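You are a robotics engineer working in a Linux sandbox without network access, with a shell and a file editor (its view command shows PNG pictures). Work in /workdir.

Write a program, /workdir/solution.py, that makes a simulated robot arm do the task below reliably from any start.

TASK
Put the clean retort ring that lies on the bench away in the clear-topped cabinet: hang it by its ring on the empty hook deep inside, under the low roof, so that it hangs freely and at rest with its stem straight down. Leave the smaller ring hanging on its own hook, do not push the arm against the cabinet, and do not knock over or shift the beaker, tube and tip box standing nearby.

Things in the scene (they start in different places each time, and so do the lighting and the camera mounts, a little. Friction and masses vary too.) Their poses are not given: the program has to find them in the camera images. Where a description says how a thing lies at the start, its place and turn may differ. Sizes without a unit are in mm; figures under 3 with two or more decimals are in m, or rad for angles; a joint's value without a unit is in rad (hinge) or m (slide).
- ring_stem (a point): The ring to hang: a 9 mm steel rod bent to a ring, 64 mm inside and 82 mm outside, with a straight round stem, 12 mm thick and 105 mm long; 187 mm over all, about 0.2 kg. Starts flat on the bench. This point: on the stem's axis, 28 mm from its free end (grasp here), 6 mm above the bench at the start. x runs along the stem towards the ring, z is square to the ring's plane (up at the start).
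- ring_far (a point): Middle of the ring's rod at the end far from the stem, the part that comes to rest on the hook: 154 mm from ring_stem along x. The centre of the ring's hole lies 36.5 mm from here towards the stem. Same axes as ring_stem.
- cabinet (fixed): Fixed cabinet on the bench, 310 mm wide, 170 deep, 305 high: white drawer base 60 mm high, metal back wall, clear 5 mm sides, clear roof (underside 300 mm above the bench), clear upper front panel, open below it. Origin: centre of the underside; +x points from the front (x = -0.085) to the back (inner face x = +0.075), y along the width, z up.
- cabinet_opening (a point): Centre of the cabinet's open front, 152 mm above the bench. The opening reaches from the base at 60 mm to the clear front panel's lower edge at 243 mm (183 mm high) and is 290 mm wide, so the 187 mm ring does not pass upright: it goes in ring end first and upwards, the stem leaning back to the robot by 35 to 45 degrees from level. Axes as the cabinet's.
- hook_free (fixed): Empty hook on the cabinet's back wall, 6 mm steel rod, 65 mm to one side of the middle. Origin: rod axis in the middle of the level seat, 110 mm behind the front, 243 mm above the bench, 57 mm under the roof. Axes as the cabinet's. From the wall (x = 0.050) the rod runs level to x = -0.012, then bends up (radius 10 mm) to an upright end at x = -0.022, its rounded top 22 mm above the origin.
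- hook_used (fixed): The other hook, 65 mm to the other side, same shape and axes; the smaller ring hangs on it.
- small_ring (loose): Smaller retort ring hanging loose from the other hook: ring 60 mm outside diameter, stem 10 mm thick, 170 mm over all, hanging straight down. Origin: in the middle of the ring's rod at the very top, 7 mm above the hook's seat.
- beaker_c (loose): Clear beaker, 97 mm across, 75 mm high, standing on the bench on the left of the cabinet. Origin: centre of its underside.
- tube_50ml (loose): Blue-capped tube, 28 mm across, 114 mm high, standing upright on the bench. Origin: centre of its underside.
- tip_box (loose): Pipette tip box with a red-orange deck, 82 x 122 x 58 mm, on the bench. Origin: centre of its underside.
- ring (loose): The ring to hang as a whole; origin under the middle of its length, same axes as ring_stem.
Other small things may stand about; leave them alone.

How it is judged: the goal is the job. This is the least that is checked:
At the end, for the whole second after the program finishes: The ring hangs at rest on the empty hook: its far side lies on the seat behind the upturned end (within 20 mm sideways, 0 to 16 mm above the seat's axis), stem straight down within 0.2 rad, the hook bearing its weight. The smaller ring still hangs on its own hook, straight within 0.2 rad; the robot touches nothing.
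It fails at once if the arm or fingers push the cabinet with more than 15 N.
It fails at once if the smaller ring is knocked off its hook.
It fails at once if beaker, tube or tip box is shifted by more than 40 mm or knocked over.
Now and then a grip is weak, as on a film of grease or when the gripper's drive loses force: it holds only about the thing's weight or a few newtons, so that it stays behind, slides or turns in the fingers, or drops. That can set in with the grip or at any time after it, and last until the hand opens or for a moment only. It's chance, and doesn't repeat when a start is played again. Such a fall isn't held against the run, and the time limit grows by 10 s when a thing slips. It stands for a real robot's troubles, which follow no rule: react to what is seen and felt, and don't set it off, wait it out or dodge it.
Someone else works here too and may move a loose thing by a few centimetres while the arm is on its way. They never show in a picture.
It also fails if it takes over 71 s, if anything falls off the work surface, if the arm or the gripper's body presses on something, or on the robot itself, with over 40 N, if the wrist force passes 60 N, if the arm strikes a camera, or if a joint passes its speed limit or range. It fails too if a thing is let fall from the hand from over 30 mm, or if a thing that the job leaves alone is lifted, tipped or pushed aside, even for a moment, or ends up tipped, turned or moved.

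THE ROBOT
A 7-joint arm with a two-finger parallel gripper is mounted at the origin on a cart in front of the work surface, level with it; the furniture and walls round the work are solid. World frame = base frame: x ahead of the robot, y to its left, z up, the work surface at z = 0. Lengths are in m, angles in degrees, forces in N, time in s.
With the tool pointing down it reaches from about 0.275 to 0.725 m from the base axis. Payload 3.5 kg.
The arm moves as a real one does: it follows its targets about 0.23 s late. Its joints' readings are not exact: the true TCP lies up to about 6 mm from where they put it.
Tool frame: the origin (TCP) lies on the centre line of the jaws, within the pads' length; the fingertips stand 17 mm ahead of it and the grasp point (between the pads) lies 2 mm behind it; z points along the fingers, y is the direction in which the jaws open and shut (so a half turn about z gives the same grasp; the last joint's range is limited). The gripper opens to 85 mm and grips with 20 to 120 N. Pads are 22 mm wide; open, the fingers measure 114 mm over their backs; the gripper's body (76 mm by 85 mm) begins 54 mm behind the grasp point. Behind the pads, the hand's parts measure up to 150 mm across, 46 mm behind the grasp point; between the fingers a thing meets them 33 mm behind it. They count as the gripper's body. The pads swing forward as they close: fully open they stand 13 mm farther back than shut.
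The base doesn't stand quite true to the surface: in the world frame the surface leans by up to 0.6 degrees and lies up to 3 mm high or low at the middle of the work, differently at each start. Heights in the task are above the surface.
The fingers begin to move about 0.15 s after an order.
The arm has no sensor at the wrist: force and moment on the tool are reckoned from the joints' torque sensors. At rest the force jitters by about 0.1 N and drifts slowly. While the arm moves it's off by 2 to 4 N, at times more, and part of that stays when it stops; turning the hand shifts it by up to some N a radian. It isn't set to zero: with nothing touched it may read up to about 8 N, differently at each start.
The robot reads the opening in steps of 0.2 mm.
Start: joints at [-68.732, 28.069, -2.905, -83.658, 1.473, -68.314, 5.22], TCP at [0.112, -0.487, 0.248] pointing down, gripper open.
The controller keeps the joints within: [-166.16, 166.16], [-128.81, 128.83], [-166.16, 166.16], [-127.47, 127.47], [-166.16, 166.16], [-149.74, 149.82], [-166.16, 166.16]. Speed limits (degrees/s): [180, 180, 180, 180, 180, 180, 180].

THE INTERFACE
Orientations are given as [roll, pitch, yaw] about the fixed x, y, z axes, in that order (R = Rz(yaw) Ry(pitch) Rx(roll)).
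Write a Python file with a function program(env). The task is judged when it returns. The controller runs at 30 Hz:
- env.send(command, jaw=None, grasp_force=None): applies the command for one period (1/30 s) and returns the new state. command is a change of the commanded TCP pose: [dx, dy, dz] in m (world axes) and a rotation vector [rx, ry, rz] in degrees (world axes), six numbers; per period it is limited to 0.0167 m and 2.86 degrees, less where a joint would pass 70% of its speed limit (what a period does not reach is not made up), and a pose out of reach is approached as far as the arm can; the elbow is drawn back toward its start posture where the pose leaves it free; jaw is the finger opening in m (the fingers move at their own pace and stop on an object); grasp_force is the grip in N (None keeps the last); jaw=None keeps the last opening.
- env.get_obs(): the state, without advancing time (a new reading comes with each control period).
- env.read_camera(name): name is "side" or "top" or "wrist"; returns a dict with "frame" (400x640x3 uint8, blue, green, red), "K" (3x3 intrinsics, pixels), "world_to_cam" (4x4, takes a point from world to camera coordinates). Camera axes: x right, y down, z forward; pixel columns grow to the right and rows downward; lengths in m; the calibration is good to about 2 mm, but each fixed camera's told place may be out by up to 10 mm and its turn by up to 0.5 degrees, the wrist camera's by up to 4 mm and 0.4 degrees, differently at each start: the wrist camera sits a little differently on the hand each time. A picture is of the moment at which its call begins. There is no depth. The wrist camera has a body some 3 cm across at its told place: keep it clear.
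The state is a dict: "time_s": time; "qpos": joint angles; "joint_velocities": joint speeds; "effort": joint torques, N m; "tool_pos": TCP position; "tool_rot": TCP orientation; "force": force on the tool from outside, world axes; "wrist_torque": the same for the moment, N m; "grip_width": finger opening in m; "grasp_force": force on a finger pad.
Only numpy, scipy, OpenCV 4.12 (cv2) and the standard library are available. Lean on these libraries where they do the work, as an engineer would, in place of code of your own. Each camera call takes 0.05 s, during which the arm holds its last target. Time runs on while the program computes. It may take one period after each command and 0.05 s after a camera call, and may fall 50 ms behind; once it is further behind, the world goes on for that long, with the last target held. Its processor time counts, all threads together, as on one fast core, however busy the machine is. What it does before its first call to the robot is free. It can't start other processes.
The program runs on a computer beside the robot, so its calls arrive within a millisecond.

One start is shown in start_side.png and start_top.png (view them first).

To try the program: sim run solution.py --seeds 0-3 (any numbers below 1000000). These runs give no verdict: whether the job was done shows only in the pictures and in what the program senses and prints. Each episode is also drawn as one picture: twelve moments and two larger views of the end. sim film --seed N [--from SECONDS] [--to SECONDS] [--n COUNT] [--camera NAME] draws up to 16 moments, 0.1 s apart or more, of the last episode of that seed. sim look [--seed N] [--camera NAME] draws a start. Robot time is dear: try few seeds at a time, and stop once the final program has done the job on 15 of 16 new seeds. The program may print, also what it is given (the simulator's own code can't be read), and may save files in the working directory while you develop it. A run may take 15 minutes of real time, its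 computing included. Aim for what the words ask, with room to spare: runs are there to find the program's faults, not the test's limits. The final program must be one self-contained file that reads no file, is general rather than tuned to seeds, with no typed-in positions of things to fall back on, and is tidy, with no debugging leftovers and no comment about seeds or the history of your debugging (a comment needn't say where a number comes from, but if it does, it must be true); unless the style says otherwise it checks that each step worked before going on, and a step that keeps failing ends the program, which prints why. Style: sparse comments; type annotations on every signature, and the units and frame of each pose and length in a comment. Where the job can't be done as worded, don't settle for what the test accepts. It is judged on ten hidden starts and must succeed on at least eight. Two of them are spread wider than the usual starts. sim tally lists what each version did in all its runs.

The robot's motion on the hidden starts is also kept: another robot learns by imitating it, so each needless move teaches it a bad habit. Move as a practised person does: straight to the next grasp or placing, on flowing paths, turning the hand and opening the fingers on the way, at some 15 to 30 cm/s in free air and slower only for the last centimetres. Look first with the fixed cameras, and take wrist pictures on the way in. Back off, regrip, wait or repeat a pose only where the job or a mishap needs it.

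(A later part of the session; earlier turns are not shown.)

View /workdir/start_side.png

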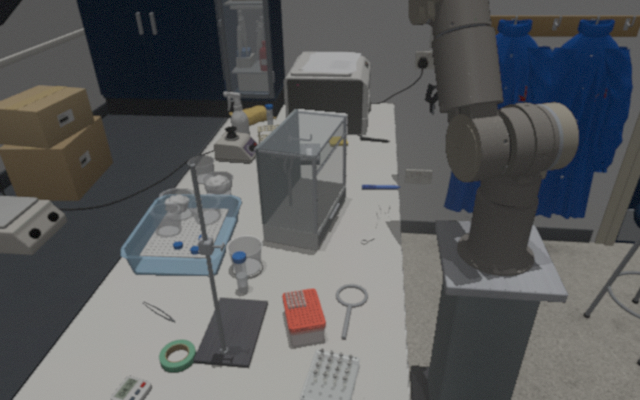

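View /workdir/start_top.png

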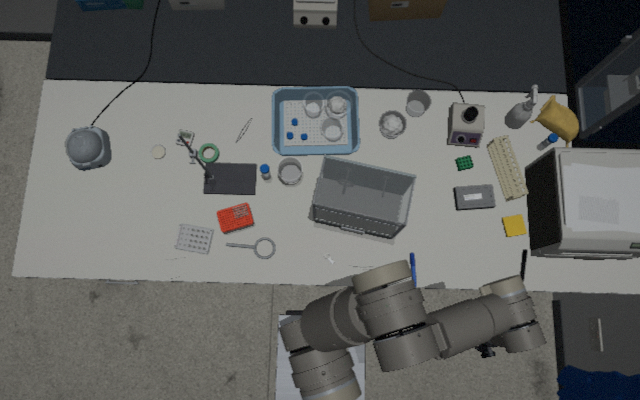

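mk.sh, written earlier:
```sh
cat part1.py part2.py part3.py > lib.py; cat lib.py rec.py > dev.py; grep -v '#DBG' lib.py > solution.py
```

```bash
cd /workdir && cat mk.sh && cat part1.py
```

```bash
cd /workdir && cat part2.py
```

```bash
cd /workdir && cat part3.py; cat rec.py; cat dv.py; sim tally
```

```text
cat part1.py part2.py part3.py > lib.py; cat lib.py rec.py > dev.py; grep -v '#DBG' lib.py > solution.py
"""Pick the retort ring off the bench and hang it on the cabinet's empty hook.

Lengths are in m, angles in degrees, forces in N and times in s, unless a comment says otherwise.
A pose is a 4x4 matrix that takes points from a thing's own frame to the world (robot base) frame.
The ring's frame is that of ring_stem: x along the stem towards the hoop, z square to the hoop.
"""
from __future__ import annotations

from collections.abc import Callable, Sequence
from dataclasses import dataclass
from typing import Any

import cv2
import numpy as np
from numpy.typing import ArrayLike, NDArray
from scipy.optimize import least_squares
from scipy.spatial.transform import Rotation
from scipy.stats import binom

Array = NDArray[np.float64]
cv2.setNumThreads(1)


class Failure(Exception):
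    """The job cannot go on."""


# ---------------------------------------------------------------- geometry

def pose(xyz: ArrayLike = (0, 0, 0), axes: str = "z", angles: ArrayLike = 0.0) -> Array:
    """Pose from a position (m) and Euler angles (degrees)."""
    T = np.eye(4)
    T[:3, :3] = Rotation.from_euler(axes, angles, degrees=True).as_matrix()
    T[:3, 3] = xyz
    return T


def apply(T: Array, points: ArrayLike) -> Array:
    return np.asarray(points) @ T[:3, :3].T + T[:3, 3]


def yaw_of(T: Array) -> float:
    return float(np.degrees(np.arctan2(T[1, 0], T[0, 0])))


def wrap(angle: float) -> float:
    return (angle + 180) % 360 - 180


# An edge model has one row per outline sample: point (m), tangent, signed rod radius (m) and the
# sign of the image's slope across the edge (0: either).
def outline(points: Array, tangents: Array, radius: float, slope: int) -> Array:
    sides = [(radius, -slope), (-radius, slope)] if radius else [(0.0, slope)]
    return np.vstack([np.c_[points, tangents, np.tile(side, (len(points), 1))] for side in sides])


def line(a: ArrayLike, b: ArrayLike, n: int, radius: float = 0.0, slope: int = 0) -> Array:
    span = np.subtract(b, a)
    return outline(np.linspace(a, b, n), np.tile(span / np.linalg.norm(span), (n, 1)), radius, slope)


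def circle(centre: ArrayLike, size: float, n: int, radius: float = 0.0, slope: int = 0) -> Array:
    a = np.linspace(0.3, 2 * np.pi - 0.3, n)
    points = np.add(centre, size * np.c_[-np.cos(a), np.sin(a), 0 * a])
    return outline(points, np.c_[np.sin(a), np.cos(a), 0 * a], radius, slope)


def mirrored(model: Array) -> Array:
    """The model together with its mirror image in y."""
    return np.vstack([model, model * (1, -1, 1, -1, 1, -1, 1, 1)])


def moved(T: Array, model: Array) -> Array:
    return np.c_[apply(T, model[:, :3]), model[:, 3:6] @ T[:3, :3].T, model[:, 6:]]


# Ring frame, m.
STEM_HEIGHT = 0.006
FAR = np.array([0.154, 0.0, 0.0])
HOOP_CENTRE = np.array([0.1175, 0.0, 0.0])
HOOP = circle(HOOP_CENTRE, 0.0365, 44, 0.0045, 1)
STEM_END = line((-0.028, 0.004, 0), (-0.028, -0.004, 0), 10, 0.0, 1)
STEM = np.vstack([line((-0.026, 0, 0), (0.074, 0, 0), 36, 0.006, 1), STEM_END])
RING = np.vstack([HOOP, STEM])
STUB = np.vstack([line((-0.027, 0, 0), (-0.021, 0, 0), 5, 0.006, 1), STEM_END])  # sticks out of the shut jaws
# The smaller ring, from the top of its hoop, x up.
SMALL_RING = np.vstack([circle((-0.026, 0, 0), 0.026, 24, 0.004), line((-0.065, 0, 0), (-0.16, 0, 0), 16, 0.005)])

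# Cabinet frame, m.
FRONT_X, WALL_X, HALF_WIDTH, FLOOR_Z, PANEL_Z, ROOF_Z = -0.085, 0.075, 0.155, 0.060, 0.243, 0.300
SEAT_X, HOOK_Y, SEAT_Z = 0.025, 0.065, 0.243
SEATED_Z = SEAT_Z + 0.0075  # ring_far resting on the seat
ROOF = np.vstack([line((x, -0.15, 0.305), (x, 0.15, 0.305), 60) for x in (FRONT_X, -FRONT_X)]
                 + [mirrored(line((-0.08, HALF_WIDTH, 0.305), (0.08, HALF_WIDTH, 0.305), 32))])
FLOOR = np.vstack([line((x, -0.15, FLOOR_Z), (x, 0.15, FLOOR_Z), 60) for x in (FRONT_X, WALL_X)])
BACK_WALL = np.vstack([
    line((WALL_X, -0.135, ROOF_Z), (WALL_X, 0.135, ROOF_Z), 40, 0.0, -1),
    line((WALL_X, 0.14, FLOOR_Z), (WALL_X, -0.14, FLOOR_Z), 40, 0.0, -1),
    mirrored(line((WALL_X, HALF_WIDTH, 0.27), (WALL_X, HALF_WIDTH, 0.07), 25, 0.0, -1)),
    mirrored(line((0.068, HOOK_Y, SEAT_Z), (0.04, HOOK_Y, SEAT_Z), 14, 0.003, 1))])


# ---------------------------------------------------------------- vision

def sample(image: NDArray, uv: Array, how: int = cv2.INTER_LINEAR) -> NDArray:
    return cv2.remap(image, np.clip(uv, -1e4, 1e4).astype(np.float32), None, how)


class View:
    """One picture as brightness ("light"), as blueness ("tint", which shadows hardly change) and as
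    brightness on a pedestal ("black", in which only very strong edges count).
    """

    def __init__(self, frame: NDArray, K: Array, world_to_cam: Array) -> None:
        self.frame, self.K, self.T = frame, np.asarray(K), np.asarray(world_to_cam)
        blue, green, red = cv2.split(cv2.GaussianBlur(frame.astype(np.float32), (0, 0), 0.8) + 10)
        light = (blue + green + red) / 3 + 20
        self.channels = {"light": light, "tint": (blue / green) ** 4, "black": light + 400}
        self.mask = np.zeros(frame.shape[:2], np.uint8)
        self.mask[3:-3, 3:-3] = 1

    def project(self, points: Array) -> Array:
        """Pixels of world points (m)."""
        c = apply(self.T, points) @ self.K.T
        return c[:, :2] / np.maximum(c[:, 2:], 1e-3)

    def edges(self, model: Array) -> tuple[Array, Array, Array, NDArray]:
        """Per sample: pixel, image normal, pixels moved along it per m of world shift, visibility."""
        c = apply(self.T, model[:, :3])
        side = np.cross(model[:, 3:6] @ self.T[:3, :3].T, c)
        side /= np.linalg.norm(side, axis=1, keepdims=True) + 1e-12
        c += side * model[:, 6:7]
        depth = np.maximum(c[:, 2:], 1e-3)
        uv = (c @ self.K.T)[:, :2] / depth
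        normal = side[:, :2] / (np.linalg.norm(side[:, :2], axis=1, keepdims=True) + 1e-12)
        gain = np.c_[normal, -(normal * c[:, :2]).sum(1, keepdims=True) / depth] * self.K[0, 0] / depth
        seen = (sample(self.mask, uv[:, None], cv2.INTER_NEAREST)[:, 0] > 0) & (c[:, 2] > 0.02)
        return uv, normal, gain @ self.T[:3, :3], seen

    def match(self, model: Array, channel: str, reach: int) -> tuple[Array, Array, Array, NDArray]:
        """Offsets (pixels) and strengths (0 to 1) of the image edges near each sample."""
        uv, normal, gain, seen = self.edges(model)
        across = uv[:, None] + np.arange(-reach - 2, reach + 3)[:, None] * normal[:, None]
        along = normal[:, None, ::-1] * (-1.3, 1.3)
        profile = sum(sample(self.channels[channel], across + k * along) for k in (-1, 0, 1))
        slope = (profile[:, 2:] - profile[:, :-2]) / (2 * profile.mean(1, keepdims=True) + 1e-6)
        slope = np.where(model[:, 7:] == 0, np.abs(slope), np.maximum(slope * model[:, 7:], 0))
        a, b, c = slope[:, :-2], slope[:, 1:-1], slope[:, 2:]
        peak = (b > a) & (b >= c) & seen[:, None]
        offset = np.arange(-reach, reach + 1) + peak * 0.5 * (a - c) / np.minimum(a - 2 * b + c, -1e-6)
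        return offset, peak * b**2 / (b**2 + 0.02**2), gain, seen

    def support(self, model: Array, channel: str, slack: float = 1.3) -> float:
        """Share of the visible samples that lie within slack (pixels) of an image edge."""
        offset, strength, _, seen = self.match(model, channel, int(slack) + 1)
        return float((strength * (np.abs(offset) < slack)).max(1).sum() / max(seen.sum(), 8))

    def shows(self, model: Array, slack: float) -> bool:
        """Whether a piece of the ring is to be seen where the model is, give or take slack (pixels)."""
        return max(self.support(model, "tint", slack), self.support(unsigned(model), "light", slack)) > 0.4


def unsigned(model: Array) -> Array:
    return np.c_[model[:, :7], np.zeros(len(model))]


def fit(views: Sequence[View], model: Array, channel: str, start: Array, sigma: ArrayLike,
        widths: Sequence[float]) -> Array:
    """Pose that lays the model on the image edges, searched over shrinking widths (pixels).

    sigma: how far it may stray from the start, in world x, y, z (m) and about them (rad).
    """
    T, stiffness = start.copy(), 1 / np.square(sigma)
    for width in widths:
        placed = moved(T, model)
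        strayed = np.r_[T[:3, 3] - start[:3, 3], Rotation.from_matrix(T[:3, :3] @ start[:3, :3].T).as_rotvec()]
        H, b = np.diag(stiffness), -stiffness * strayed
        for view in views:
            offset, strength, gain, _ = view.match(placed, channel, int(2 * width) + 1)
            weight = strength * np.exp(-0.5 * (offset / width) ** 2) / 4
            offset = offset[np.arange(len(offset)), weight.argmax(1)]
            J = np.c_[gain, np.cross(placed[:, :3] - T[:3, 3], gain)]
            H += J.T @ (J * weight.max(1, keepdims=True))
            b += J.T @ (weight.max(1) * offset)
        step = np.linalg.solve(H, b)
        T[:3, 3] += step[:3]
        T[:3, :3] = Rotation.from_rotvec(step[3:]).as_matrix() @ T[:3, :3]
    return T


class Plan:
    """A channel's edge directions, redrawn from above on a level plane (centre, half sizes, step: world, m)."""

    def __init__(self, view: View, channel: str, centre: ArrayLike, half: ArrayLike, step: float) -> None:
        self.corner, self.step, self.signed = np.subtract(centre, np.r_[half, 0]), step, channel == "tint"
        to_pixels = view.K @ view.T[:3] @ np.c_[step * np.eye(4, 2), np.r_[self.corner, 1]]
        size = tuple(int(2 * h / step) + 1 for h in half)
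        image, valid = (cv2.warpPerspective(picture, to_pixels, size, flags=how | cv2.WARP_INVERSE_MAP) for picture, how
                        in ((view.channels[channel], cv2.INTER_LINEAR), (view.mask, cv2.INTER_NEAREST)))
        image = cv2.GaussianBlur(np.log(image + 1e-3), (0, 0), 0.7)
        slope = np.dstack([cv2.Sobel(image, cv2.CV_32F, *order, scale=0.125) for order in ((1, 0), (0, 1))])
        scale = cv2.erode(valid, np.ones((7, 7), np.uint8)) / np.sqrt((slope**2).sum(2) + 0.016**2)
        self.field = self.encode(slope * scale[..., None])

    def encode(self, v: NDArray) -> NDArray:
        """Edge normals as they are, or with doubled angle where the edge's sign is unknown."""
        return v if self.signed else np.stack([v[..., 0]**2 - v[..., 1]**2, 2 * v[..., 0] * v[..., 1]], -1)

    def pattern(self, model: Array) -> tuple[Array, Array]:
        """Where the model's edges lie (cells) and the field expected there."""
        normal = np.c_[-model[:, 4], model[:, 3]]
        expected = self.encode(normal * np.where(model[:, 7:] < 0, -1, 1)) / len(model)
        return (model[:, :2] + normal * model[:, 6:7]) / self.step, expected

    def scan(self, model: Array) -> NDArray:
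        """How well the model matches (0 to 1) with its origin in each cell."""
        cells, expected = self.pattern(model)
        cells = np.rint(cells).astype(int)
        low, high = np.minimum(cells.min(0), 0), np.maximum(cells.max(0), 0)
        kernel = np.zeros((*(high - low + 1)[::-1], 2), np.float32)
        np.add.at(kernel, tuple((cells - low).T[::-1]), expected)
        padded = cv2.copyMakeBorder(self.field, -low[1], high[1], -low[0], high[0], cv2.BORDER_CONSTANT)
        return np.maximum(cv2.matchTemplate(padded, kernel, cv2.TM_CCORR), 0)

    def place(self, cell: ArrayLike) -> Array:
        """World point (m) of a cell (column, row)."""
        return self.corner + np.r_[cell, 0] * self.step


def find_cabinet(top: View) -> Array:
    """Rough pose of the cabinet, searched for over the bench in reach."""
    plans = [(Plan(top, "light", (0.62, 0, model[0, 2]), (0.3, 0.62), 0.005), model) for model in (ROOF, FLOOR)]
    found = []
    for yaw in np.arange(-51.0, 52.0, 3.0):
        _, peak, _, cell = cv2.minMaxLoc(sum(plan.scan(moved(pose(angles=yaw), m)) for plan, m in plans))
        found.append((peak / 2, pose(plans[0][0].place(cell) * (1, 1, 0), "z", yaw)))
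    score, cabinet = max(found, key=lambda f: f[0])
    if score < 0.4:
        raise Failure("the cabinet is not to be seen")
    return cabinet


def ring_candidates(view: View, height: float) -> list[tuple[float, Array]]:
    """Scores and poses of the likeliest rings lying at a height (world z, m), anywhere in reach."""
    plans = [Plan(view, channel, (0.48, 0, height), (0.28, 0.62), 0.0025) for channel in ("light", "tint")]
    about_hoop = pose(-HOOP_CENTRE)
    clutter = cv2.blur(np.linalg.norm(plans[0].field, axis=2), (15, 15))
    hoops = sum(plan.scan(moved(about_hoop, HOOP)) for plan in plans) - clutter
    yaws = np.arange(0.0, 360.0, 2.0)
    turned = np.vstack([moved(pose(angles=yaw) @ about_hoop, STEM) for yaw in yaws])
    patterns = [[part.reshape(len(yaws), -1, 2) for part in plan.pattern(turned)] for plan in plans]
    found = []
    for _ in range(8):
        _, peak, _, cell = cv2.minMaxLoc(hoops)
        cv2.circle(hoops, cell, 8, -1, -1)
        stems = sum(np.maximum((sample(plan.field, cells + cell) * expected).sum((1, 2)), 0) * len(yaws)
                    for plan, (cells, expected) in zip(plans, patterns))
        found.append(((peak + stems.max() / 2) / 3, pose(plans[0].place(cell), "z", yaws[stems.argmax()]) @ about_hoop))
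    return found


def find_ring(views: Sequence[View], height: float, blocks: Sequence[Block]) -> Array | None:
    """Rough pose of the ring lying at a height (world z, m); views that agree back each other up."""
    found = [(score, T, k) for k, view in enumerate(views) for score, T in ring_candidates(view, height)
             if all(block.distance(T[:3, 3]) > 0 for block in blocks)]

    def backed(candidate: tuple[float, Array, int]) -> float:
        score, T, k = candidate
        return score + 0.5 * max([s for s, U, j in found if j != k and abs(wrap(yaw_of(U) - yaw_of(T))) < 12
                                  and np.linalg.norm(U[:3, 3] - T[:3, 3]) < 0.04], default=0.0)

    best = max(found, key=backed)
    print('ring scores', np.round(sorted([backed(f) for f in found])[::-1][:5], 2), best[2])  #DBG
    return best[1] if backed(best) > 0.42 else None


@dataclass
class Block:
    """Upright obstacle: pose of its underside's centre; half sizes, corner radius and height (m)."""
    T: Array
    half: tuple[float, float]
    radius: float
    height: float

    def distance(self, points: Array) -> Array:
        """Signed distance (m) of world points."""
        local = (points - self.T[:3, 3]) @ self.T[:3, :3]
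        q = np.abs(local[..., :2]) - self.half
        beside = np.linalg.norm(np.maximum(q, 0), axis=-1) + np.minimum(q.max(-1), 0) - self.radius
        above = local[..., 2] - self.height
        return np.hypot(np.maximum(beside, 0), np.maximum(above, 0)) + np.minimum(np.maximum(beside, above), 0)


def find_neighbours(top: View, ring: Array) -> list[Block]:
    """The tip box and tubes, by their colours, and the beaker, by its rim."""
    blue, green, red = cv2.split(top.frame.astype(np.float32))
    camera = np.linalg.inv(top.T)
    blocks = []
    for mask, height, widths in ((red > 1.8 * green + 10, 0.058, (0.06, 0.16)),
                                 ((blue > 1.6 * red + 12) & (blue > 1.25 * green), 0.114, (0.02, 0.05))):
        for contour in cv2.findContours(mask.astype(np.uint8), cv2.RETR_EXTERNAL, cv2.CHAIN_APPROX_NONE)[0]:
            rays = np.c_[contour[:, 0], np.ones(len(contour))] @ (camera[:3, :3] @ np.linalg.inv(top.K)).T
            points = camera[:3, 3] + rays * (height - camera[2, 3]) / rays[:, 2:]
            centre, size, yaw = cv2.minAreaRect(points[:, :2].astype(np.float32))
            if widths[0] < min(size) and max(size) < widths[1]:
                shape = ((size[0] / 2 + 0.002, size[1] / 2 + 0.002), 0.0) if height < 0.1 else ((0.0, 0.0), 0.017)
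                blocks.append(Block(pose((*centre, 0), "z", yaw), *shape, height))
    plans = [Plan(top, "light", (0.55, 0.1, z), (0.2, 0.4), 0.0025) for z in (0.075, 0.003)]
    rims = sum(plan.scan(circle((0, 0, 0), size, 100)) for plan, size in zip(plans, (0.047, 0.041)))
    hoop = (apply(ring, HOOP_CENTRE) - plans[1].corner)[:2] / plans[1].step
    cv2.circle(rims, tuple(map(int, hoop)), 24, 0, -1)
    blocks.append(Block(pose(plans[1].place(cv2.minMaxLoc(rims)[3]) * (1, 1, 0)), (0.0, 0.0), 0.05, 0.075))
    return blocks
```

```text


def pad_outline(opening: float) -> Array:
    """Outline of the two pads' black rubber as the wrist camera sees it (tool frame, m)."""
    face, back, tip = opening / 2, opening / 2 + 0.0018, TIP_Z - pad_setback(opening)
    return mirrored(np.vstack([line(a, b, n, 0.0, -1) for a, b, n in (
        ((0.011, back, tip - 0.028), (0.011, back, tip - 0.002), 16),
        ((0.011, face + 0.0055, tip), (0.011, face + 0.0005, tip), 12),
        ((0.008, face, tip), (-0.006, face, tip), 12),
        ((-0.011, face, tip - 0.005), (-0.011, face, tip - 0.028), 12))]))


def free_hook(views: Sequence[View], cabinet: Array) -> float | None:
    """Sideways place (cabinet y, m) of the hook on which the smaller ring does not hang."""
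    def evidence(y: float) -> float:
        starts = [cabinet @ pose((SEAT_X + dx, y, SEAT_Z + 0.007), "y", -90) for dx in (-0.008, 0.004, 0.016)]
        fits = [fit(views[:1], SMALL_RING, "light", T, (0.005, 0.005, 0.002, 0.02, 0.02, 0.2), (3, 2, 1.5)) for T in starts]
        return max(np.mean([view.support(moved(T, SMALL_RING), "light", 2) for view in views]) for T in fits)

    left, right = evidence(HOOK_Y), evidence(-HOOK_Y)
    print("hook evidence", left, right)  #DBG
    if abs(left - right) < 0.08:
        return None
    return -HOOK_Y if left > right else HOOK_Y


def fit_steel(view: View, model: Array, start: Array, sigma: ArrayLike, widths: Sequence[float]) -> Array | None:
    """Fit a part of the ring by its tint or, where the picture is too washed out, by its brightness."""
    for channel, edges, needed in (("tint", model, 0.55), ("light", unsigned(model), 0.6)):
        T = fit([view], edges, channel, start, sigma, widths)
        if view.support(moved(T, edges), channel, 2) > needed:
            return T
    return None


def track_ring(view: View, ring: Array) -> Array | None:
    """Pose of the lying ring from a wrist picture, allowing for its having been moved a few cm."""
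    if view.edges(moved(ring, RING))[3].sum() < 30:
        return None
    plans = [Plan(view, channel, apply(ring, FAR / 3), (0.16, 0.16), 0.0025) for channel in ("light", "tint")]
    corner = ((ring[:3, 3] - plans[0].corner)[:2] / plans[0].step - 20).astype(int)
    window = np.s_[corner[1]:corner[1] + 41, corner[0]:corner[0] + 41]
    found = []
    for yaw in yaw_of(ring) + np.arange(-24.0, 25.0, 4.0):
        model = moved(pose(angles=yaw), RING)
        _, peak, _, cell = cv2.minMaxLoc((0.5 * plans[0].scan(model) + plans[1].scan(model))[window])
        found.append((peak, pose(plans[0].place(corner + cell), "z", yaw)))
    for start in (max(found, key=lambda f: f[0])[1], ring):
        hoop_seen = view.edges(moved(start, HOOP))[3].mean()
        T = fit_steel(view, RING, start, (0.01, 0.01, 0.004 if hoop_seen > 0.6 else 1e-4, 1e-3, 1e-3, 0.1), (5, 3, 2, 1.5, 1))
        # The sides of the stem alone do not fix its place lengthwise.
        if T is not None and (hoop_seen > 0.4 or view.shows(moved(T, STEM_END), 2)):
            return T
    return None


def hanging_stem(view: View, cabinet: Array, hook_y: float) -> Array | None:
    """Pose of the ring, from its stem, if it hangs straight down under the hook at hook_y (cabinet frame, m)."""
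    starts = [cabinet @ pose((x, hook_y + dy, SEATED_Z - FAR[0]), "y", -90) for x in (0.015, 0.035) for dy in (0, -0.007, 0.007)]
    for start in starts:
        T = fit([view], unsigned(STEM), "light", start, (0.01, 0.01, 0.001, 0.02, 0.02, 1e-4), (6, 4, 3, 2, 1.5, 1))
        if view.support(moved(T, unsigned(STEM)), "light", 1.5) > 0.45:
            return T
    return None


# ---------------------------------------------------------------- the hand and its paths
# A hand state is (x, y, z, heading, tilt): the TCP (world, m), the direction of the tool's x axis
# (the camera's side) about world z, not wrapped, and how far the fingers tilt that way (degrees).

PERIOD = 1 / 30
TIP_Z = 0.017  # fingertips when shut, tool frame
SHOULDER = np.array([0.0, 0.0, 0.345])  # world
WRIST = np.array([0.0, 0.0, -0.344])  # tool frame
REACH = (0.355, 0.70)  # shoulder to wrist, with the elbow short of its limits
GRIP = 90.0  # N
FREE_SPEED, TURN_SPEED = 0.28, 80.0  # m/s, degrees/s


def pad_setback(opening: float) -> float:
    """How far (m) the pads stand behind their shut place."""
    return 0.057 - float(np.sqrt(0.057**2 - (opening / 2 - 0.006) ** 2))


def hand_spheres(opening: float) -> Array:
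    """The hand, wrist and camera as spheres: centre (tool frame) and radius, m."""
    h = opening / 2
    half = [(x, h + 0.003, 0.010, 0.007) for x in (-0.006, 0.006)]
    half += [(0, h + 0.005, -0.012, 0.012), (0, h + 0.018, -0.037, 0.015), (0, 0.044, -0.058, 0.016), (0, 0.054, -0.081, 0.015)]
    half += [(x, 0.021, z, 0.024) for x in (-0.017, 0.017) for z in (-0.075, -0.103, -0.13)]
    axis = [(0, 0, z, 0.042) for z in (-0.17, -0.21, -0.25, -0.29)] + [(*WRIST, 0.07), (0.077, 0.0155, -0.126, 0.024)]
    return np.vstack([half, np.multiply(half, (1, -1, 1, 1)), axis])


def ring_spheres(T: Array) -> Array:
    """The ring at a pose as spheres: centre and radius, m."""
    centres = np.vstack([circle(HOOP_CENTRE, 0.0365, 10)[:, :3], np.linspace((-0.022, 0, 0), (0.07, 0, 0), 5)])
    return np.c_[apply(T, centres), np.full(len(centres), 0.008)]


def turns(states: Array) -> Rotation:
    return Rotation.from_euler("xyz", np.stack([0 * states[..., 4] + 180, -states[..., 4], states[..., 3]], -1), degrees=True)


def tool_pose(state: Array) -> Array:
    return pose(state[:3], "xyz", (180, -state[4], state[3]))


def carried(states: Array, points: Array) -> Array:
    """World places (m) of tool-frame points, per state."""
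    return states[:, None, :3] + points @ turns(states).as_matrix().transpose(0, 2, 1)


def clearance(states: Array, spheres: Array, blocks: Sequence[Block]) -> Array:
    """Gap (m) between each sphere and the nearest block, per state."""
    centres = carried(states, spheres[:, :3])
    return np.min([block.distance(centres) for block in blocks], axis=0) - spheres[:, 3]


def stretch(states: Array) -> Array:
    """Distance (m) from shoulder to wrist, per state."""
    return np.linalg.norm(carried(states, WRIST[None])[:, 0] - SHOULDER, axis=1)


def shifted(state: Array, by: ArrayLike) -> Array:
    """The state moved by a world vector (m)."""
    return state + np.r_[by, 0, 0]


def bezier(controls: ArrayLike, n: int) -> Array:
    degree = len(controls) - 1
    return binom.pmf(np.arange(degree + 1), degree, np.linspace(0, 1, n)[:, None]) @ np.asarray(controls)


ROUTE_BASIS = bezier(np.eye(6), 22)
ROUTE_SCALE = np.array([1, 1, 1, 0.003, 0.003])  # m per unit of the state


def route(start: Array, leave: ArrayLike, arrive: ArrayLike, goal: Array, spheres: Array,
          blocks: Sequence[Block], floor: float = 0.09) -> Array:
    """Short smooth path of states that keeps clear of the blocks, above a floor (world z, m) and in reach.

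    leave, arrive: its first and last directions (world, m).
    """
    ends = np.array([start, shifted(start, leave), shifted(goal, np.negative(arrive)), goal])

    def faults(path: Array) -> Array:
        centres = carried(path, np.vstack([spheres[:, :3], WRIST]))
        reach = np.linalg.norm(centres[:, -1] - SHOULDER, axis=1)
        gap = np.min([block.distance(centres[:, :-1]) for block in blocks], axis=0) - spheres[:, 3]
        return np.c_[0.04 - gap.min(1), 0.3 * (floor - centres[..., 2].min(1)), REACH[0] + 0.07 - reach, reach - REACH[1]]

    # What is wrong with the two ends cannot be helped, and is let off near them.
    away = np.linspace(0, 0.2 * np.linalg.norm((goal - start) * ROUTE_SCALE), len(ROUTE_BASIS))[:, None]
    excused = np.maximum(np.maximum(faults(ends[:1]) - away, faults(ends[3:]) - away[::-1]), 0)

    def controls(x: Array) -> Array:
        return np.vstack([ends[:2], x.reshape(2, 5) / ROUTE_SCALE, ends[2:]])

    def cost(x: Array) -> Array:
        path = ROUTE_BASIS @ controls(x)
        return np.r_[(np.diff(path, axis=0) * ROUTE_SCALE).ravel(), 5 * np.maximum(faults(path) - excused, 0).ravel()]

    guess = np.linspace(ends[1], ends[2], 4)[1:3] * ROUTE_SCALE
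    return bezier(controls(least_squares(cost, guess.ravel(), x_scale=0.05, max_nfev=14, ftol=0.01).x), 60)


def paced(path: ArrayLike, speed: ArrayLike = FREE_SPEED) -> Array:
    """States with the speed allowed at each (m/s) as a sixth column."""
    return np.c_[path, np.broadcast_to(speed, len(path))]


class Arm:
    """Streams hand states to the controller and makes up what the arm falls short by."""

    LAG = 0.08  # s, each of three first-order stages

    def __init__(self, env: Any) -> None:
        self.env, self.obs = env, env.get_obs()
        _, pitch, yaw = self.obs["tool_rot"]
        self.state = np.r_[self.obs["tool_pos"], yaw, -pitch]
        self.extra = np.zeros(6)  # corrections sent so far: world, m and degrees
        self.stages = np.tile(np.r_[self.state, self.extra], (3, 1))
        self.jaw, self.grip = 0.085, GRIP
        self.velocity = np.zeros(5)

    @property
    def time(self) -> float:
        return self.obs["time_s"]

    @property
    def tool(self) -> Array:
        return pose(self.obs["tool_pos"], "xyz", self.obs["tool_rot"])

    @property
    def reached(self) -> Array:
        """The state the lagging arm has got to."""
        return self.stages[-1, :5].copy()

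    def step(self, state: Array, correct: bool = True) -> None:
        tool = self.tool
        short = np.r_[self.reached[:3] - tool[:3, 3],
                      (turns(self.reached) * Rotation.from_matrix(tool[:3, :3].T)).as_rotvec(degrees=True)]
        limit = np.repeat([0.001, 0.2], 3)
        fix = np.clip(0.1 * (short - self.extra + self.stages[-1, 5:]), -limit, limit) * correct
        move = np.r_[state[:3] - self.state[:3], (turns(state) * turns(self.state).inv()).as_rotvec(degrees=True)]
        held, before = np.r_[self.state, self.extra], self.time
        self.obs = self.env.send(move + fix, jaw=self.jaw, grasp_force=self.grip)
        self.velocity = (state - self.state) / PERIOD
        self.state, self.extra = state.copy(), self.extra + fix
        for target, span in ((held, self.time - before - PERIOD), (np.r_[self.state, self.extra], PERIOD)):
            for _ in range(min(round(span * 300), 300)):
                self.stages += (np.vstack([target, self.stages[:-1]]) - self.stages) / (300 * self.LAG)

    def coast(self) -> None:
        """One more period at the present velocity, between long computations."""
        self.step(self.state + self.velocity * PERIOD)

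    def wait(self, span: float, correct: bool = True) -> None:
        for _ in range(round(span / PERIOD)):
            self.step(self.state, correct)

    def follow(self, path: Array, watch: Callable[[int], bool] | None = None, stop: bool = True,
               bend: Callable[[int], Array] | None = None, correct: bool = True) -> bool:
        """Run along a paced path. False if watch, given the path's current row, broke it off.

        bend gives the offset (a state) wanted at a row, for a goal that has changed on the way.
        """
        moves = np.diff(path[:, :5], axis=0)
        lengths = np.linalg.norm(moves[:, :3], axis=1)
        spans = np.linalg.norm([lengths / path[1:, 5], np.hypot(moves[:, 3], moves[:, 4]) / TURN_SPEED], 4, axis=0)
        clock = np.r_[0, np.cumsum(np.maximum(spans, 1e-6))]
        ramp = 0.35  # s from rest to full pace
        first = np.linalg.norm(moves[0] * ROUTE_SCALE) / clock[1]
        pace = min(1.0, np.linalg.norm(self.velocity * ROUTE_SCALE) / (first + 1e-9))
        now, offset = 0.0, self.state - path[0, :5]
        while now < clock[-1]:
            pace = min(1.0, pace + PERIOD / ramp, np.sqrt(2 * (clock[-1] - now) / ramp) + 0.05 if stop else 1.0)
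            now = min(now + pace * PERIOD, clock[-1])
            row = int(np.searchsorted(clock, now))
            limit = np.array([0.004, 0.004, 0.004, 1.0, 1.0])
            offset = offset + np.clip(0.25 * ((bend(row) if bend else 0) - offset), -limit, limit)
            self.step(np.array([np.interp(now, clock, column) for column in path[:, :5].T]) + offset, correct)
            if watch and watch(row):
                return False
        return True

    def feel(self, depth: float, speed: float, force: float) -> Array | None:
        """Creep down by up to a depth (m) until something pushes back by a force (N); the state at the touch."""
        start, forces = self.state.copy(), []
        for travel in np.arange(0, depth + 0.25 * speed, speed * PERIOD):
            self.step(shifted(start, (0, 0, -travel)), correct=False)
            forces.append(self.obs["force"][2])
            if len(forces) > 2 and forces[-1] - np.median(forces[-16:-2]) > force:
                return self.reached
        return None
```

```text


# ---------------------------------------------------------------- grasps

UP = np.array([0.0, 0.0, 1.0])
LOOK_JAW = 0.05  # m
ROBOT_BASE = Block(pose(), (0.0, 0.0), 0.1, 0.3)


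@dataclass
class Grasp:
    """Fingertip grasp of the lying ring. The hand leans towards the hoop with the camera on the other side,
    so that it stays nearly upright, within the elbow's reach and off the front panel as the hoop is raised.
    """
    spot: tuple[float, float]  # ring frame, m
    lean: float  # degrees
    opening: float  # m
    aside: float = 0.0  # m along the ring's y; the jaws draw the ring over by this much as they shut
    hangs: bool = True  # False: good only for sliding the ring into the clear

    def state(self, ring: Array, near: float | None = None) -> Array:
        """Hand state for a ring pose, with the heading in the last joint's range and, if given, near another."""
        place = apply(ring, (self.spot[0], self.spot[1] + self.aside, 0))
        middle = np.degrees(np.arctan2(place[1], place[0])) - 15
        if near is not None:
            middle = np.clip(near, middle - 10, middle + 10)
        state = np.r_[place, middle + wrap(yaw_of(ring) + 180 - middle), self.lean]
        lean = np.radians(self.lean)
        depth = TIP_Z - (STEM_HEIGHT - 0.001 - 0.011 * np.sin(lean)) / np.cos(lean)
        return shifted(state, -depth * tool_pose(state)[:3, 2])

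    def held(self) -> Array:
        """Pose of the ring in the tool frame once the jaws are shut."""
        return np.linalg.inv(tool_pose(self.state(pose()))) @ pose((0, self.aside, 0))

    def room(self, ring: Array, blocks: Sequence[Block]) -> float:
        """Least gap (m) between the blocks and the hand on its way down."""
        descent = np.array([shifted(self.state(ring), UP * z) for z in (0, 0.02, 0.05, 0.1)])
        return float(clearance(descent, hand_spheres(self.opening), blocks).min())


def ring_room(ring: Array, blocks: Sequence[Block]) -> float:
    """Least gap (m) between the ring and the blocks."""
    spheres = ring_spheres(ring)
    return float(min((block.distance(spheres[:, :3]) - spheres[:, 3]).min() for block in blocks))


def stem_grasp(lean: float, opening: float = 0.034, aside: float = 0.0) -> Grasp:
    """Grasp with the pads over ring_stem; the more the hand leans, the nearer the free end, to clear the panel."""
    return Grasp((0.011 - 0.001 * lean, 0.0), lean, opening, aside)


def choose_grasp(ring: Array, blocks: Sequence[Block], lean: float) -> Grasp:
    """The plainest grasp that leaves the hand room; lean: the least the cabinet's nearness calls for."""
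    if ring_room(ring, blocks) > -0.004:
        options = [stem_grasp(tilt, *jaws) for jaws in ((0.034, 0), (0.034, 0.006), (0.034, -0.006), (0.046, 0.012), (0.046, -0.012))
                   for tilt in (lean, 19.0)]
        rooms = []
        for grasp in options:
            rooms.append(grasp.room(ring, blocks))
            if rooms[-1] > 0.013:
                return grasp
        if max(rooms) > 0.008:
            return options[int(np.argmax(rooms))]
    spots = [(0.0, 0.0), (0.03, 0.0), (0.06, 0.0), (HOOP_CENTRE[0], 0.0365), (HOOP_CENTRE[0], -0.0365)]
    helpers = [Grasp(spot, tilt, 0.028, hangs=False) for spot in spots for tilt in (10.0, -10.0)]
    rooms = [min(grasp.room(ring, blocks), 0.02) for grasp in helpers]
    if max(rooms) < 0.002:
        raise Failure("there is no room to take hold of the ring")
    return helpers[int(np.argmax(rooms))]


# ---------------------------------------------------------------- the job

Shot = tuple[dict[str, Any], Array, float]  # wrist picture, tool pose (world), jaw opening (m)

# Way of ring_far (cabinet x, z in m): under the front panel, up and over the hook's end, down behind it.
WAY_IN = bezier([(-0.125, 0.19), (-0.075, 0.2), (-0.04, 0.235), (-0.02, 0.289), (0.017, 0.294), (0.017, 0.2725)], 40)


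class Job:
    def __init__(self, env: Any) -> None:
        self.env, self.arm = env, Arm(env)
        self.mount = np.eye(4)  # corrects the wrist camera's told place, tool frame
        self.cabinet, self.ring, self.held = np.eye(4), np.eye(4), np.eye(4)  # world, world, tool frame
        self.neighbours: list[Block] = []
        self.hook_y = 0.0  # cabinet frame, m
        self.bench_z = 0.0  # world, m
        self.lean = 15.0  # degrees
        self.grip_width, self.next_look = 0.0, 0.0  # m, s

    @property
    def blocks(self) -> list[Block]:
        return [ROBOT_BASE, Block(self.cabinet, (-FRONT_X, HALF_WIDTH), 0.0, 0.305), *self.neighbours]

    # ------------------------------------------------------------ looking

    def fixed_view(self, name: str) -> View:
        picture = self.env.read_camera(name)
        return View(picture["frame"], picture["K"], picture["world_to_cam"])

    def shoot(self) -> Shot:
        obs = self.env.get_obs()
        return self.env.read_camera("wrist"), pose(obs["tool_pos"], "xyz", obs["tool_rot"]), obs["grip_width"]

    def hand_view(self, shot: Shot) -> View:
        """Wrist picture that takes points in the tool frame."""
        picture, tool, _ = shot
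        return View(picture["frame"], picture["K"], picture["world_to_cam"] @ tool @ self.mount)

    def wrist_view(self, shot: Shot) -> View:
        """Wrist picture that takes points in the world frame, with the fingers masked out."""
        view, h = self.hand_view(shot), shot[2] / 2
        finger = [(0.012, h - 0.001, 0.018), (0.012, h + 0.009, 0.018), (-0.012, h - 0.001, 0.018), (-0.012, h - 0.001, -0.025),
                  (0.012, h + 0.016, 0.002), (0.016, h + 0.036, -0.037), (0.016, 0.075, -0.08), (0.012, h + 0.01, -0.06)]
        link = [(0.021, h + 0.002, -0.03), (0.021, h + 0.02, -0.03), (0.021, 0.007, -0.085), (0.021, 0.06, -0.085)]
        for part in (finger, link):
            for side in (1, -1):
                hull = cv2.convexHull(view.project(np.multiply(part, (1, side, 1))).astype(np.int32))
                cv2.fillConvexPoly(view.mask, hull, 0)
        view.T = view.T @ np.linalg.inv(shot[1])
        return view

    def survey(self) -> None:
        """Rough places of everything from the fixed cameras."""
        top, side = self.fixed_view("top"), self.fixed_view("side")
        self.cabinet = fit([top], BACK_WALL, "light", find_cabinet(top), (0.01, 0.01, 1e-4, 1e-4, 1e-4, 0.05), (2, 1.5, 1, 1))
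        ring = find_ring([top, side], STEM_HEIGHT, self.blocks)
        if ring is None:
            raise Failure("the ring is not to be seen on the bench")
        self.ring, self.neighbours = ring, find_neighbours(top, ring)

    def measure_cabinet(self, shots: Sequence[Shot]) -> bool:
        """Calibrate the wrist camera on the finger pads, then place the cabinet and tell its hooks apart."""
        picture, tool, opening = shots[-1]
        pads = View(np.mean([shot[0]["frame"] for shot in shots], axis=0), picture["K"], picture["world_to_cam"] @ tool)
        mount = fit([pads], pad_outline(opening), "black", pose(), np.repeat([0.004, 1e-4], 3), (10, 8, 6, 4, 3, 2, 1.5, 1, 1))
        if pads.support(moved(mount, pad_outline(opening)), "black") > 0.5:
            self.mount = mount
        views = [self.wrist_view(shot) for shot in shots]
        self.arm.coast()
        sigma = (0.02, 0.02, 0.01, 0.01, 0.01, 0.05)
        for dx in (0.0, 0.015, -0.015):
            cabinet = fit(views[1:2], BACK_WALL, "light", self.cabinet @ pose((dx, 0, 0)), sigma, (16, 12, 10, 8, 6, 4, 3))
            cabinet = fit(views, BACK_WALL, "light", cabinet, sigma, (2, 1.5, 1))
            self.arm.coast()
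            print("mount", self.mount[:3, 3], round(pads.support(moved(mount, pad_outline(opening)), "black"), 2), "cab", cabinet[:3, 3], round(yaw_of(cabinet), 1), np.round([v.support(moved(cabinet, BACK_WALL), "light", 2) for v in views], 2))  #DBG
            if np.mean([view.support(moved(cabinet, BACK_WALL), "light", 2) for view in views]) > 0.65:
                break
        else:
            return False
        hook_y = free_hook(views[1:], cabinet)
        self.arm.coast()
        if hook_y is None:
            return False
        # The top camera is out by about as much for the other things as for the cabinet.
        error = pose((cabinet - self.cabinet)[:3, 3] * (1, 1, 0))
        for block in self.neighbours:
            block.T = error @ block.T
        self.cabinet, self.hook_y, self.ring = cabinet, hook_y, error @ self.ring
        self.lean = float(np.interp(np.linalg.norm(apply(cabinet, (0, hook_y, 0))[:2]), (0.55, 0.61), (19, 14)))
        return True

    def pass_cabinet(self) -> None:
        """Swing past above the cabinet's front on the way to the ring, taking three pictures of it."""
        arm = self.arm
        arm.jaw = LOOK_JAW
        for speed in (0.22, 0.08):
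            first, last = (np.r_[apply(self.cabinet, (-0.15, y, 0.42)), yaw_of(self.cabinet), 38] for y in (-0.05, 0.1))
            way = route(arm.state, (0, 0, 0), self.cabinet[:3, 1] * 0.06, first, hand_spheres(LOOK_JAW), self.blocks)
            shots: list[Shot] = []

            def watch(row: int) -> bool:
                if row >= len(way) and (arm.state - first)[:3] @ self.cabinet[:3, 1] > 0.035 * len(shots):
                    shots.append(self.shoot())
                return len(shots) == 3

            arm.follow(np.vstack([paced(way), paced(np.linspace(first, last, 10)[1:], speed)]), watch, stop=False)
            if self.measure_cabinet(shots):
                return
            arm.wait(0.2)
        raise Failure("the wrist camera cannot make out the cabinet and its hooks")

    def search(self) -> None:
        """Find a ring that has been let go: from just above, else with the hand out of the cameras' way."""
        arm = self.arm
        arm.jaw = LOOK_JAW
        aside = np.r_[apply(self.cabinet, (-0.2, -0.1, 0.4)), yaw_of(self.cabinet) - 90, 0]
        for goal in (shifted(arm.state, UP * max(0.16 - arm.state[2], 0.01)), aside):
            arm.follow(paced(route(arm.state, 0.02 * UP, (0, 0, 0), goal, hand_spheres(LOOK_JAW), self.blocks)))
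            arm.wait(0.2)
            views = [self.fixed_view("top"), self.fixed_view("side"), self.wrist_view(self.shoot())]
            ring = find_ring(views, self.bench_z + STEM_HEIGHT, self.blocks)
            print("search", arm.time, None if ring is None else (ring[:3, 3], yaw_of(ring)))  #DBG
            if ring is not None:
                self.ring = ring
                return
        raise Failure("the ring is lost: it does not lie anywhere on the open bench")

    # ------------------------------------------------------------ picking up

    def approach(self) -> Grasp | None:
        """Bring the open jaws round the ring, following it in the wrist camera. None if it is not seen there."""
        arm = self.arm
        grasp = choose_grasp(self.ring, self.blocks, self.lean)
        goal, seen_at = grasp.state(self.ring), -np.inf

        def watch(_: int) -> bool:
            nonlocal grasp, goal, seen_at
            distance, height = np.linalg.norm((arm.reached - goal)[:3]), (arm.reached - goal)[2]
            if height < 0.16:
                arm.jaw = grasp.opening
            if distance > 0.3 or height < 0.02 or arm.time < self.next_look:
                return False
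            self.next_look = arm.time + 0.35
            ring = track_ring(self.wrist_view(self.shoot()), self.ring)
            print("  track %.2f h %.3f" % (arm.time, height), None if ring is None else (((ring - self.ring)[:3, 3] * 1e3).round(1), round(wrap(yaw_of(ring) - yaw_of(self.ring)), 1)))  #DBG
            if ring is not None:
                self.ring, seen_at = ring, arm.time
                if not grasp.hangs or grasp.room(ring, self.blocks) < 0.013:
                    grasp = choose_grasp(ring, self.blocks, self.lean)
                goal = grasp.state(ring, goal[3])
            return np.linalg.norm((goal - planned) * ROUTE_SCALE) > max(0.008, 0.1 * height)

        for _ in range(5):
            planned = goal
            hover = shifted(goal, UP * np.clip((arm.state - goal)[2] - 0.04, 0.035, 0.09))
            way = route(arm.state, arm.velocity[:3] * 0.15, -UP * np.clip(0.3 * (arm.state - hover)[2], 0.008, 0.04), hover,
                        hand_spheres(LOOK_JAW), self.blocks)
            down = np.linspace(hover, shifted(goal, UP * 0.009), 20)[1:]
            path = np.vstack([paced(way), paced(down, np.minimum(0.02 + 2.2 * (down - goal)[:, 2], 0.2))])
            if arm.follow(path, watch, stop=False, bend=lambda _: goal - planned):
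                return grasp if arm.time - seen_at < 1.5 else None
        return None

    def grip(self, grasp: Grasp) -> bool:
        """Feel for the bench and shut the jaws just above it."""
        arm = self.arm
        touch = arm.feel(0.018, 0.014, 3.0)
        print("touch %.2f" % arm.time, None if touch is None else (touch - grasp.state(self.ring))[:3], grasp, arm.obs["qpos"].round())  #DBG
        if touch is None:
            return False
        self.bench_z = self.ring[2, 3] - STEM_HEIGHT + (touch - grasp.state(self.ring))[2] + 0.001
        self.ring[2, 3] = self.bench_z + STEM_HEIGHT
        arm.jaw, arm.grip = 0.0, GRIP
        arm.step(shifted(touch, UP * (0.0012 + pad_setback(grasp.opening))), correct=False)
        arm.wait(0.3 + 7 * (grasp.opening - 0.012), correct=False)
        self.grip_width = arm.obs["grip_width"]
        print("grip", self.grip_width, arm.obs["grasp_force"], arm.obs["force"])  #DBG
        if not 0.003 < self.grip_width < 0.015:
            return False
        if grasp.hangs:
            held = fit_steel(self.hand_view(self.shoot()), STUB, grasp.held(), (0.004, 0.002, 1e-4, 1e-4, 1e-4, 1e-4), (8, 5, 3, 2, 1))
            print("held", None if held is None else (held - grasp.held())[:3, 3])  #DBG
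            if held is None or np.linalg.norm((held - grasp.held())[:3, 3]) > 0.007:
                return False
            self.held = held
        return True

    def let_go(self) -> None:
        """Open the jaws at the bench and rise clear of the ring."""
        arm = self.arm
        arm.jaw = 0.028
        arm.wait(0.25, correct=False)
        arm.follow(paced(np.linspace(arm.state, shifted(arm.state, UP * 0.07), 8), 0.15), stop=False)

    def slide_clear(self, grasp: Grasp) -> None:
        """Slide the gripped ring the shortest way to where its stem can be grasped."""
        arm, final = self.arm, stem_grasp(self.lean)
        spheres = np.vstack([hand_spheres(grasp.opening), ring_spheres(grasp.held())])
        least = min(clearance(arm.state[None], spheres, self.blocks).min() - 0.002, 0.008)
        for distance in (0.025, 0.04, 0.06, 0.09):
            moves = [distance * pose(angles=a)[:3, 0] for a in range(0, 360, 20)]
            rooms = [min(final.room(pose(m) @ self.ring, self.blocks), ring_room(pose(m) @ self.ring, self.blocks) + 0.008)
                     * (clearance(np.linspace(arm.state, shifted(arm.state, m), 6), spheres, self.blocks).min() > least)
                     for m in moves]
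            if max(rooms) > 0.022:
                move = moves[int(np.argmax(rooms))]
                start = shifted(arm.state, UP * 0.002)
                arm.follow(paced(np.linspace(start, shifted(start, move), 10), 0.08))
                self.ring = pose(move) @ self.ring
                return
        raise Failure("the ring is hemmed in and cannot be slid clear")

    # ------------------------------------------------------------ hanging

    def hang_state(self, x: float, z: float, least: float, most: float, reach: float = REACH[0]) -> Array:
        """Hand state with ring_far at (x, z) over the free hook (cabinet frame, m) and the stem as steep,
        between two pitches (degrees from level), as leaves the wrist a distance (m) from the shoulder.
        """
        pitches = np.linspace(most, least, 20)
        lean = np.degrees(np.arcsin(-self.held[2, 0]))
        states = np.c_[np.zeros((20, 3)), np.full(20, yaw_of(self.cabinet) - 180), lean - pitches]
        states[:, :3] = apply(self.cabinet, (x, self.hook_y, z)) - carried(states, apply(self.held, FAR)[None])[:, 0]
        reaches = np.maximum.accumulate(stretch(states))
        return np.array([np.interp(reach, reaches, column) for column in states.T])

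    def slipped(self, due: bool = False) -> bool:
        """Whether the ring has left its place in the jaws: looked at now and then, and at once if the grip changes."""
        arm = self.arm
        width = arm.obs["grip_width"]
        if width < 0.003:
            return True
        if not due and abs(width - self.grip_width) < 0.001 and arm.time < self.next_look:
            return False
        if abs(width - self.grip_width) > 0.0005: print("width", arm.time, width, arm.obs["grasp_force"])  #DBG
        self.grip_width, self.next_look = width, arm.time + 0.8
        for _ in range(2):
            view = self.hand_view(self.shoot())
            if view.shows(moved(self.held, STEM_END), 1.6) and view.shows(moved(self.held, STUB), 2):
                return False
            print("stub not seen", arm.time)  #DBG
            arm.coast()
        return True

    def carry_in(self) -> bool:
        """Lift the ring, turn it to the cabinet and take its hoop in over the hook's end."""
        arm = self.arm
        way_in = np.array([self.hang_state(x, z, np.interp(x, (-0.12, -0.02), (12, 35)), 40) for x, z in WAY_IN])
        spheres = np.vstack([hand_spheres(0.012), ring_spheres(self.held)])
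        lift = np.linspace(arm.state, shifted(arm.state, UP * 0.045), 8)
        onward = (way_in[2] - way_in[0])[:3]
        way = route(lift[-1], 0.04 * UP, 0.03 * onward / np.linalg.norm(onward), way_in[0], spheres, self.blocks)
        slowing = np.minimum(FREE_SPEED, 0.13 + 1.5 * np.linalg.norm((way - way[-1])[:, :3], axis=1))
        path = np.vstack([paced(lift, np.linspace(0.08, 0.2, 8)), paced(way, slowing)[1:],
                          paced(way_in, np.linspace(0.13, 0.04, len(way_in)))[1:]])
        self.next_look = arm.time + 0.75
        forces: list[Array] = []

        def watch(row: int) -> bool:
            forces.append(arm.obs["force"])
            if len(forces) > 12 and np.linalg.norm(forces[-1] - np.median(forces[-12:], axis=0)) > 9:
                print(f"bumped into something at {arm.time:.1f} s")
                return True
            return self.slipped()

        return arm.follow(path, watch, stop=False)

    def seat(self) -> bool:
        """Lower the hoop onto the hook, steepening the stem so that it has less far to swing."""
        arm = self.arm
        above = self.hang_state(WAY_IN[-1, 0], SEATED_Z + 0.006, 33, 52, REACH[0] + 0.015)
        arm.follow(paced(np.linspace(arm.state, above, 10), np.linspace(0.06, 0.025, 10)), stop=False)
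        touch = arm.feel(0.02, 0.016, 2.5)
        print("seat %.2f" % arm.time, None if touch is None else (touch - above)[2] + 0.006, above[4], arm.obs["qpos"].round())  #DBG
        if touch is not None:
            arm.step(touch, correct=False)
        # A hoop that turns in a weak grip rests on the hook without being felt.
        return touch is not None or self.slipped(due=True)

    def release(self) -> bool:
        """Let the ring swing down, draw back and watch its stem until it is still. False if it does not hang."""
        arm = self.arm
        arm.jaw = LOOK_JAW
        arm.wait(0.35, correct=False)
        back = shifted(arm.state, -0.035 * self.cabinet[:3, 0] + 0.01 * UP) + (0, 0, 0, 0, 5)
        arm.follow(paced(np.linspace(arm.state, back, 8), 0.1))
        arm.wait(1.0)
        tips: list[Array] = []
        deadline = arm.time + 12
        while arm.time < deadline:
            arm.wait(0.1)
            view = self.wrist_view(self.shoot())
            stem = hanging_stem(view, self.cabinet, self.hook_y)
            if stem is not None:
                tips.append(view.project(apply(stem, STEM_END[:1, :3]))[0])
                print("  hang %.2f" % arm.time, apply(np.linalg.inv(self.cabinet), apply(stem, FAR)), tips[-1])  #DBG
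            elif not tips and arm.time > deadline - 9:
                return False
            if len(tips) >= 6 and np.ptp(tips[-6:], axis=0).max() < 0.5:
                return True
        if len(tips) < 6:
            return False
        raise Failure("the ring hangs on the hook but does not come to rest")

    # ------------------------------------------------------------ mishaps

    def far_end(self) -> Array:
        """Where ring_far would be had it not slipped (cabinet frame, m)."""
        return apply(np.linalg.inv(self.cabinet) @ self.arm.tool @ self.held, FAR)

    def back_out(self) -> None:
        """Draw the hand straight back from the cabinet, if it is at the opening."""
        arm = self.arm
        x, y, _ = self.far_end()
        if x > FRONT_X - 0.03 and abs(y - self.hook_y) < 0.05:
            way = [self.hang_state(wx, wz, np.interp(wx, (-0.12, -0.02), (12, 35)), 40) for wx, wz in WAY_IN[::-1] if wx < x + 0.003]
            arm.follow(paced([arm.state, *way, self.hang_state(-0.14, WAY_IN[0, 1], 0, 12)], 0.1))

    def lay_down(self) -> None:
        """Lay a ring that has turned in the jaws on the nearest clear bench, trailing its hoop so that it falls flat."""
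        arm, grasp = self.arm, stem_grasp(self.lean)
        facing = pose(angles=arm.state[3] + 180)
        run = 0.5 * min(arm.state[2] - self.bench_z, 0.17) * facing[:3, 0]
        steps = np.arange(-0.18, 0.181, 0.03)
        for offset in sorted(((x, y, 0.0) for x in steps for y in steps), key=np.linalg.norm):
            ring = pose((*(arm.state[:3] - run + offset)[:2], self.bench_z + STEM_HEIGHT)) @ facing
            on_bench = min(ring[0, 3], apply(ring, FAR)[0]) > self.cabinet[0, 3] - 0.25
            if on_bench and min(ring_room(ring, self.blocks), ring_room(pose(run) @ ring, self.blocks), grasp.room(ring, self.blocks)) > 0.015:
                break
        else:
            raise Failure("there is no clear place to lay the ring down")
        goal = shifted(grasp.state(ring, arm.state[3]), UP * 0.006)
        goal[3] = arm.state[3]
        above = np.r_[(goal[:3] + run)[:2], arm.state[2:4], goal[4]]
        drooping = [ring_spheres(self.held @ pose(axes="y", angles=droop)) for droop in (0, 45, 90)]
        way = route(arm.state, (0, 0, 0), (0, 0, 0), above, np.vstack([hand_spheres(0.012), *drooping]), self.blocks, -1.0)
        arm.follow(paced(way, 0.15), stop=False)
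        arm.grip = 20.0
        rest = arm.obs["force"][2]
        arm.follow(paced(np.linspace(above, goal, 10), np.linspace(0.12, 0.04, 10)), lambda _: arm.obs["force"][2] > rest + 12)
        self.ring = ring

    def attempt(self) -> bool:
        """One try at the whole job. After a mishap it leaves the hand empty and the ring found again."""
        arm = self.arm
        grasp = self.approach()
        if grasp is not None and not grasp.hangs and self.grip(grasp):
            self.slide_clear(grasp)
            self.let_go()
            grasp = self.approach()
        if grasp is None:
            print("the ring is not where it was seen")
            self.search()
            return False
        if not grasp.hangs or not self.grip(grasp):
            print("no good hold of the ring")
            self.let_go()
            return False
        past_hook_end = self.carry_in() or (self.far_end()[0] > 0.008 and abs(self.far_end()[1] - self.hook_y) < 0.02)
        if past_hook_end and self.seat():
            if self.release():
                return True
            print("the ring did not stay on the hook")
        else:
            print(f"the ring slipped or missed the hook at {arm.time:.1f} s")
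        arm.wait(0.1)
        self.back_out()
        if 0.003 < arm.obs["grip_width"] < 0.02:
            self.lay_down()
            self.let_go()
        else:
            self.search()
        return False

    def run(self) -> None:
        self.survey()
        self.pass_cabinet()
        for _ in range(5):
            if self.attempt():
                return
        raise Failure("five tries have failed")


def program(env: Any) -> None:
    try:
        Job(env).run()
        print("the ring hangs at rest on its hook")
    except Failure as reason:
        print(f"giving up: {reason}")


_program = program
def program(env):
    import pickle, os, time
    np.set_printoptions(precision=4, suppress=True, linewidth=200)
    log, pics = [], []
    class Rec:
        def get_obs(s): return env.get_obs()
        def send(s, c, jaw=None, grasp_force=None):
            o = env.send(c, jaw=jaw, grasp_force=grasp_force); log.append((o, np.array(c), jaw)); return o
        def read_camera(s, n):
            o = env.get_obs(); c = env.read_camera(n); pics.append((n, o, c)); return c
    try:
        _program(Rec())
    finally:
        n = len([f for f in os.listdir('runs') if f.endswith('pkl')])
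        pickle.dump((log, [(a, o, dict(c, frame=cv2.imencode('.png', c['frame'])[1])) for a, o, c in pics]), open(f'runs/{n}.pkl', 'wb')); print('saved', n)
import cv2,numpy as np
np.set_printoptions(precision=4,suppress=True,linewidth=170)
def draw(v, m, scale=3, im=None, col=(0,0,255)):
    uv, n, _, seen = v.edges(m)
    if im is None:
        im = cv2.resize(v.frame, None, fx=scale, fy=scale, interpolation=cv2.INTER_CUBIC)
        im = np.clip((im.astype(float)-10)*1.4,0,255).astype(np.uint8)
    for p, s in zip((uv + .5) * scale - .5, seen):
        if np.abs(p).max()<1e4: cv2.circle(im, tuple(np.rint(p).astype(int)), 1, col if s else (255, 0, 0), -1)
    return im
def sheet(ims,n,path='pics/a.png'):
    ims=list(ims)+[0*ims[0]]*(-len(ims)%n)
    cv2.imwrite(path,np.vstack([np.hstack(ims[i:i+n]) for i in range(0,len(ims),n)]))
import pickle
def load(n):
    log,pics=pickle.load(open(f'runs/{n}.pkl','rb'))
    return log,[(a,o,dict(c,frame=cv2.imdecode(c['frame'],1))) for a,o,c in pics]
def label(im,t):
    im=im.copy();cv2.putText(im,str(t),(4,14),0,.5,(0,255,255),1);return im
version 1, probe.py: 1 runs, on seeds 0; peak wrist force 0 N, highest fall 0 mm, largest shift of a thing to be left alone 0 mm
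version 2, probe2.py: 1 runs, on seeds 0; peak wrist force 41 N, highest fall 0 mm, largest shift of a thing to be left alone 0 mm
version 3, probe2.py: 1 runs, on seeds 0; peak wrist force 1 N, highest fall 0 mm, largest shift of a thing to be left alone 0 mm
version 4, probe3.py: 8 runs, on seeds 2,4,8,11,14-15,20,23; peak wrist force 1 N, highest fall 0 mm, largest shift of a thing to be left alone 0 mm
version 5, dev.py: 1 runs, on seeds 0; peak wrist force 21 N, highest fall 1 mm, largest shift of a thing to be left alone 0 mm
version 6, dev.py: 3 runs, on seeds 7,20-21; peak wrist force 21 N, highest fall 4 mm, largest shift of a thing to be left alone 0 mm
The program as it stands hasn't run.
```

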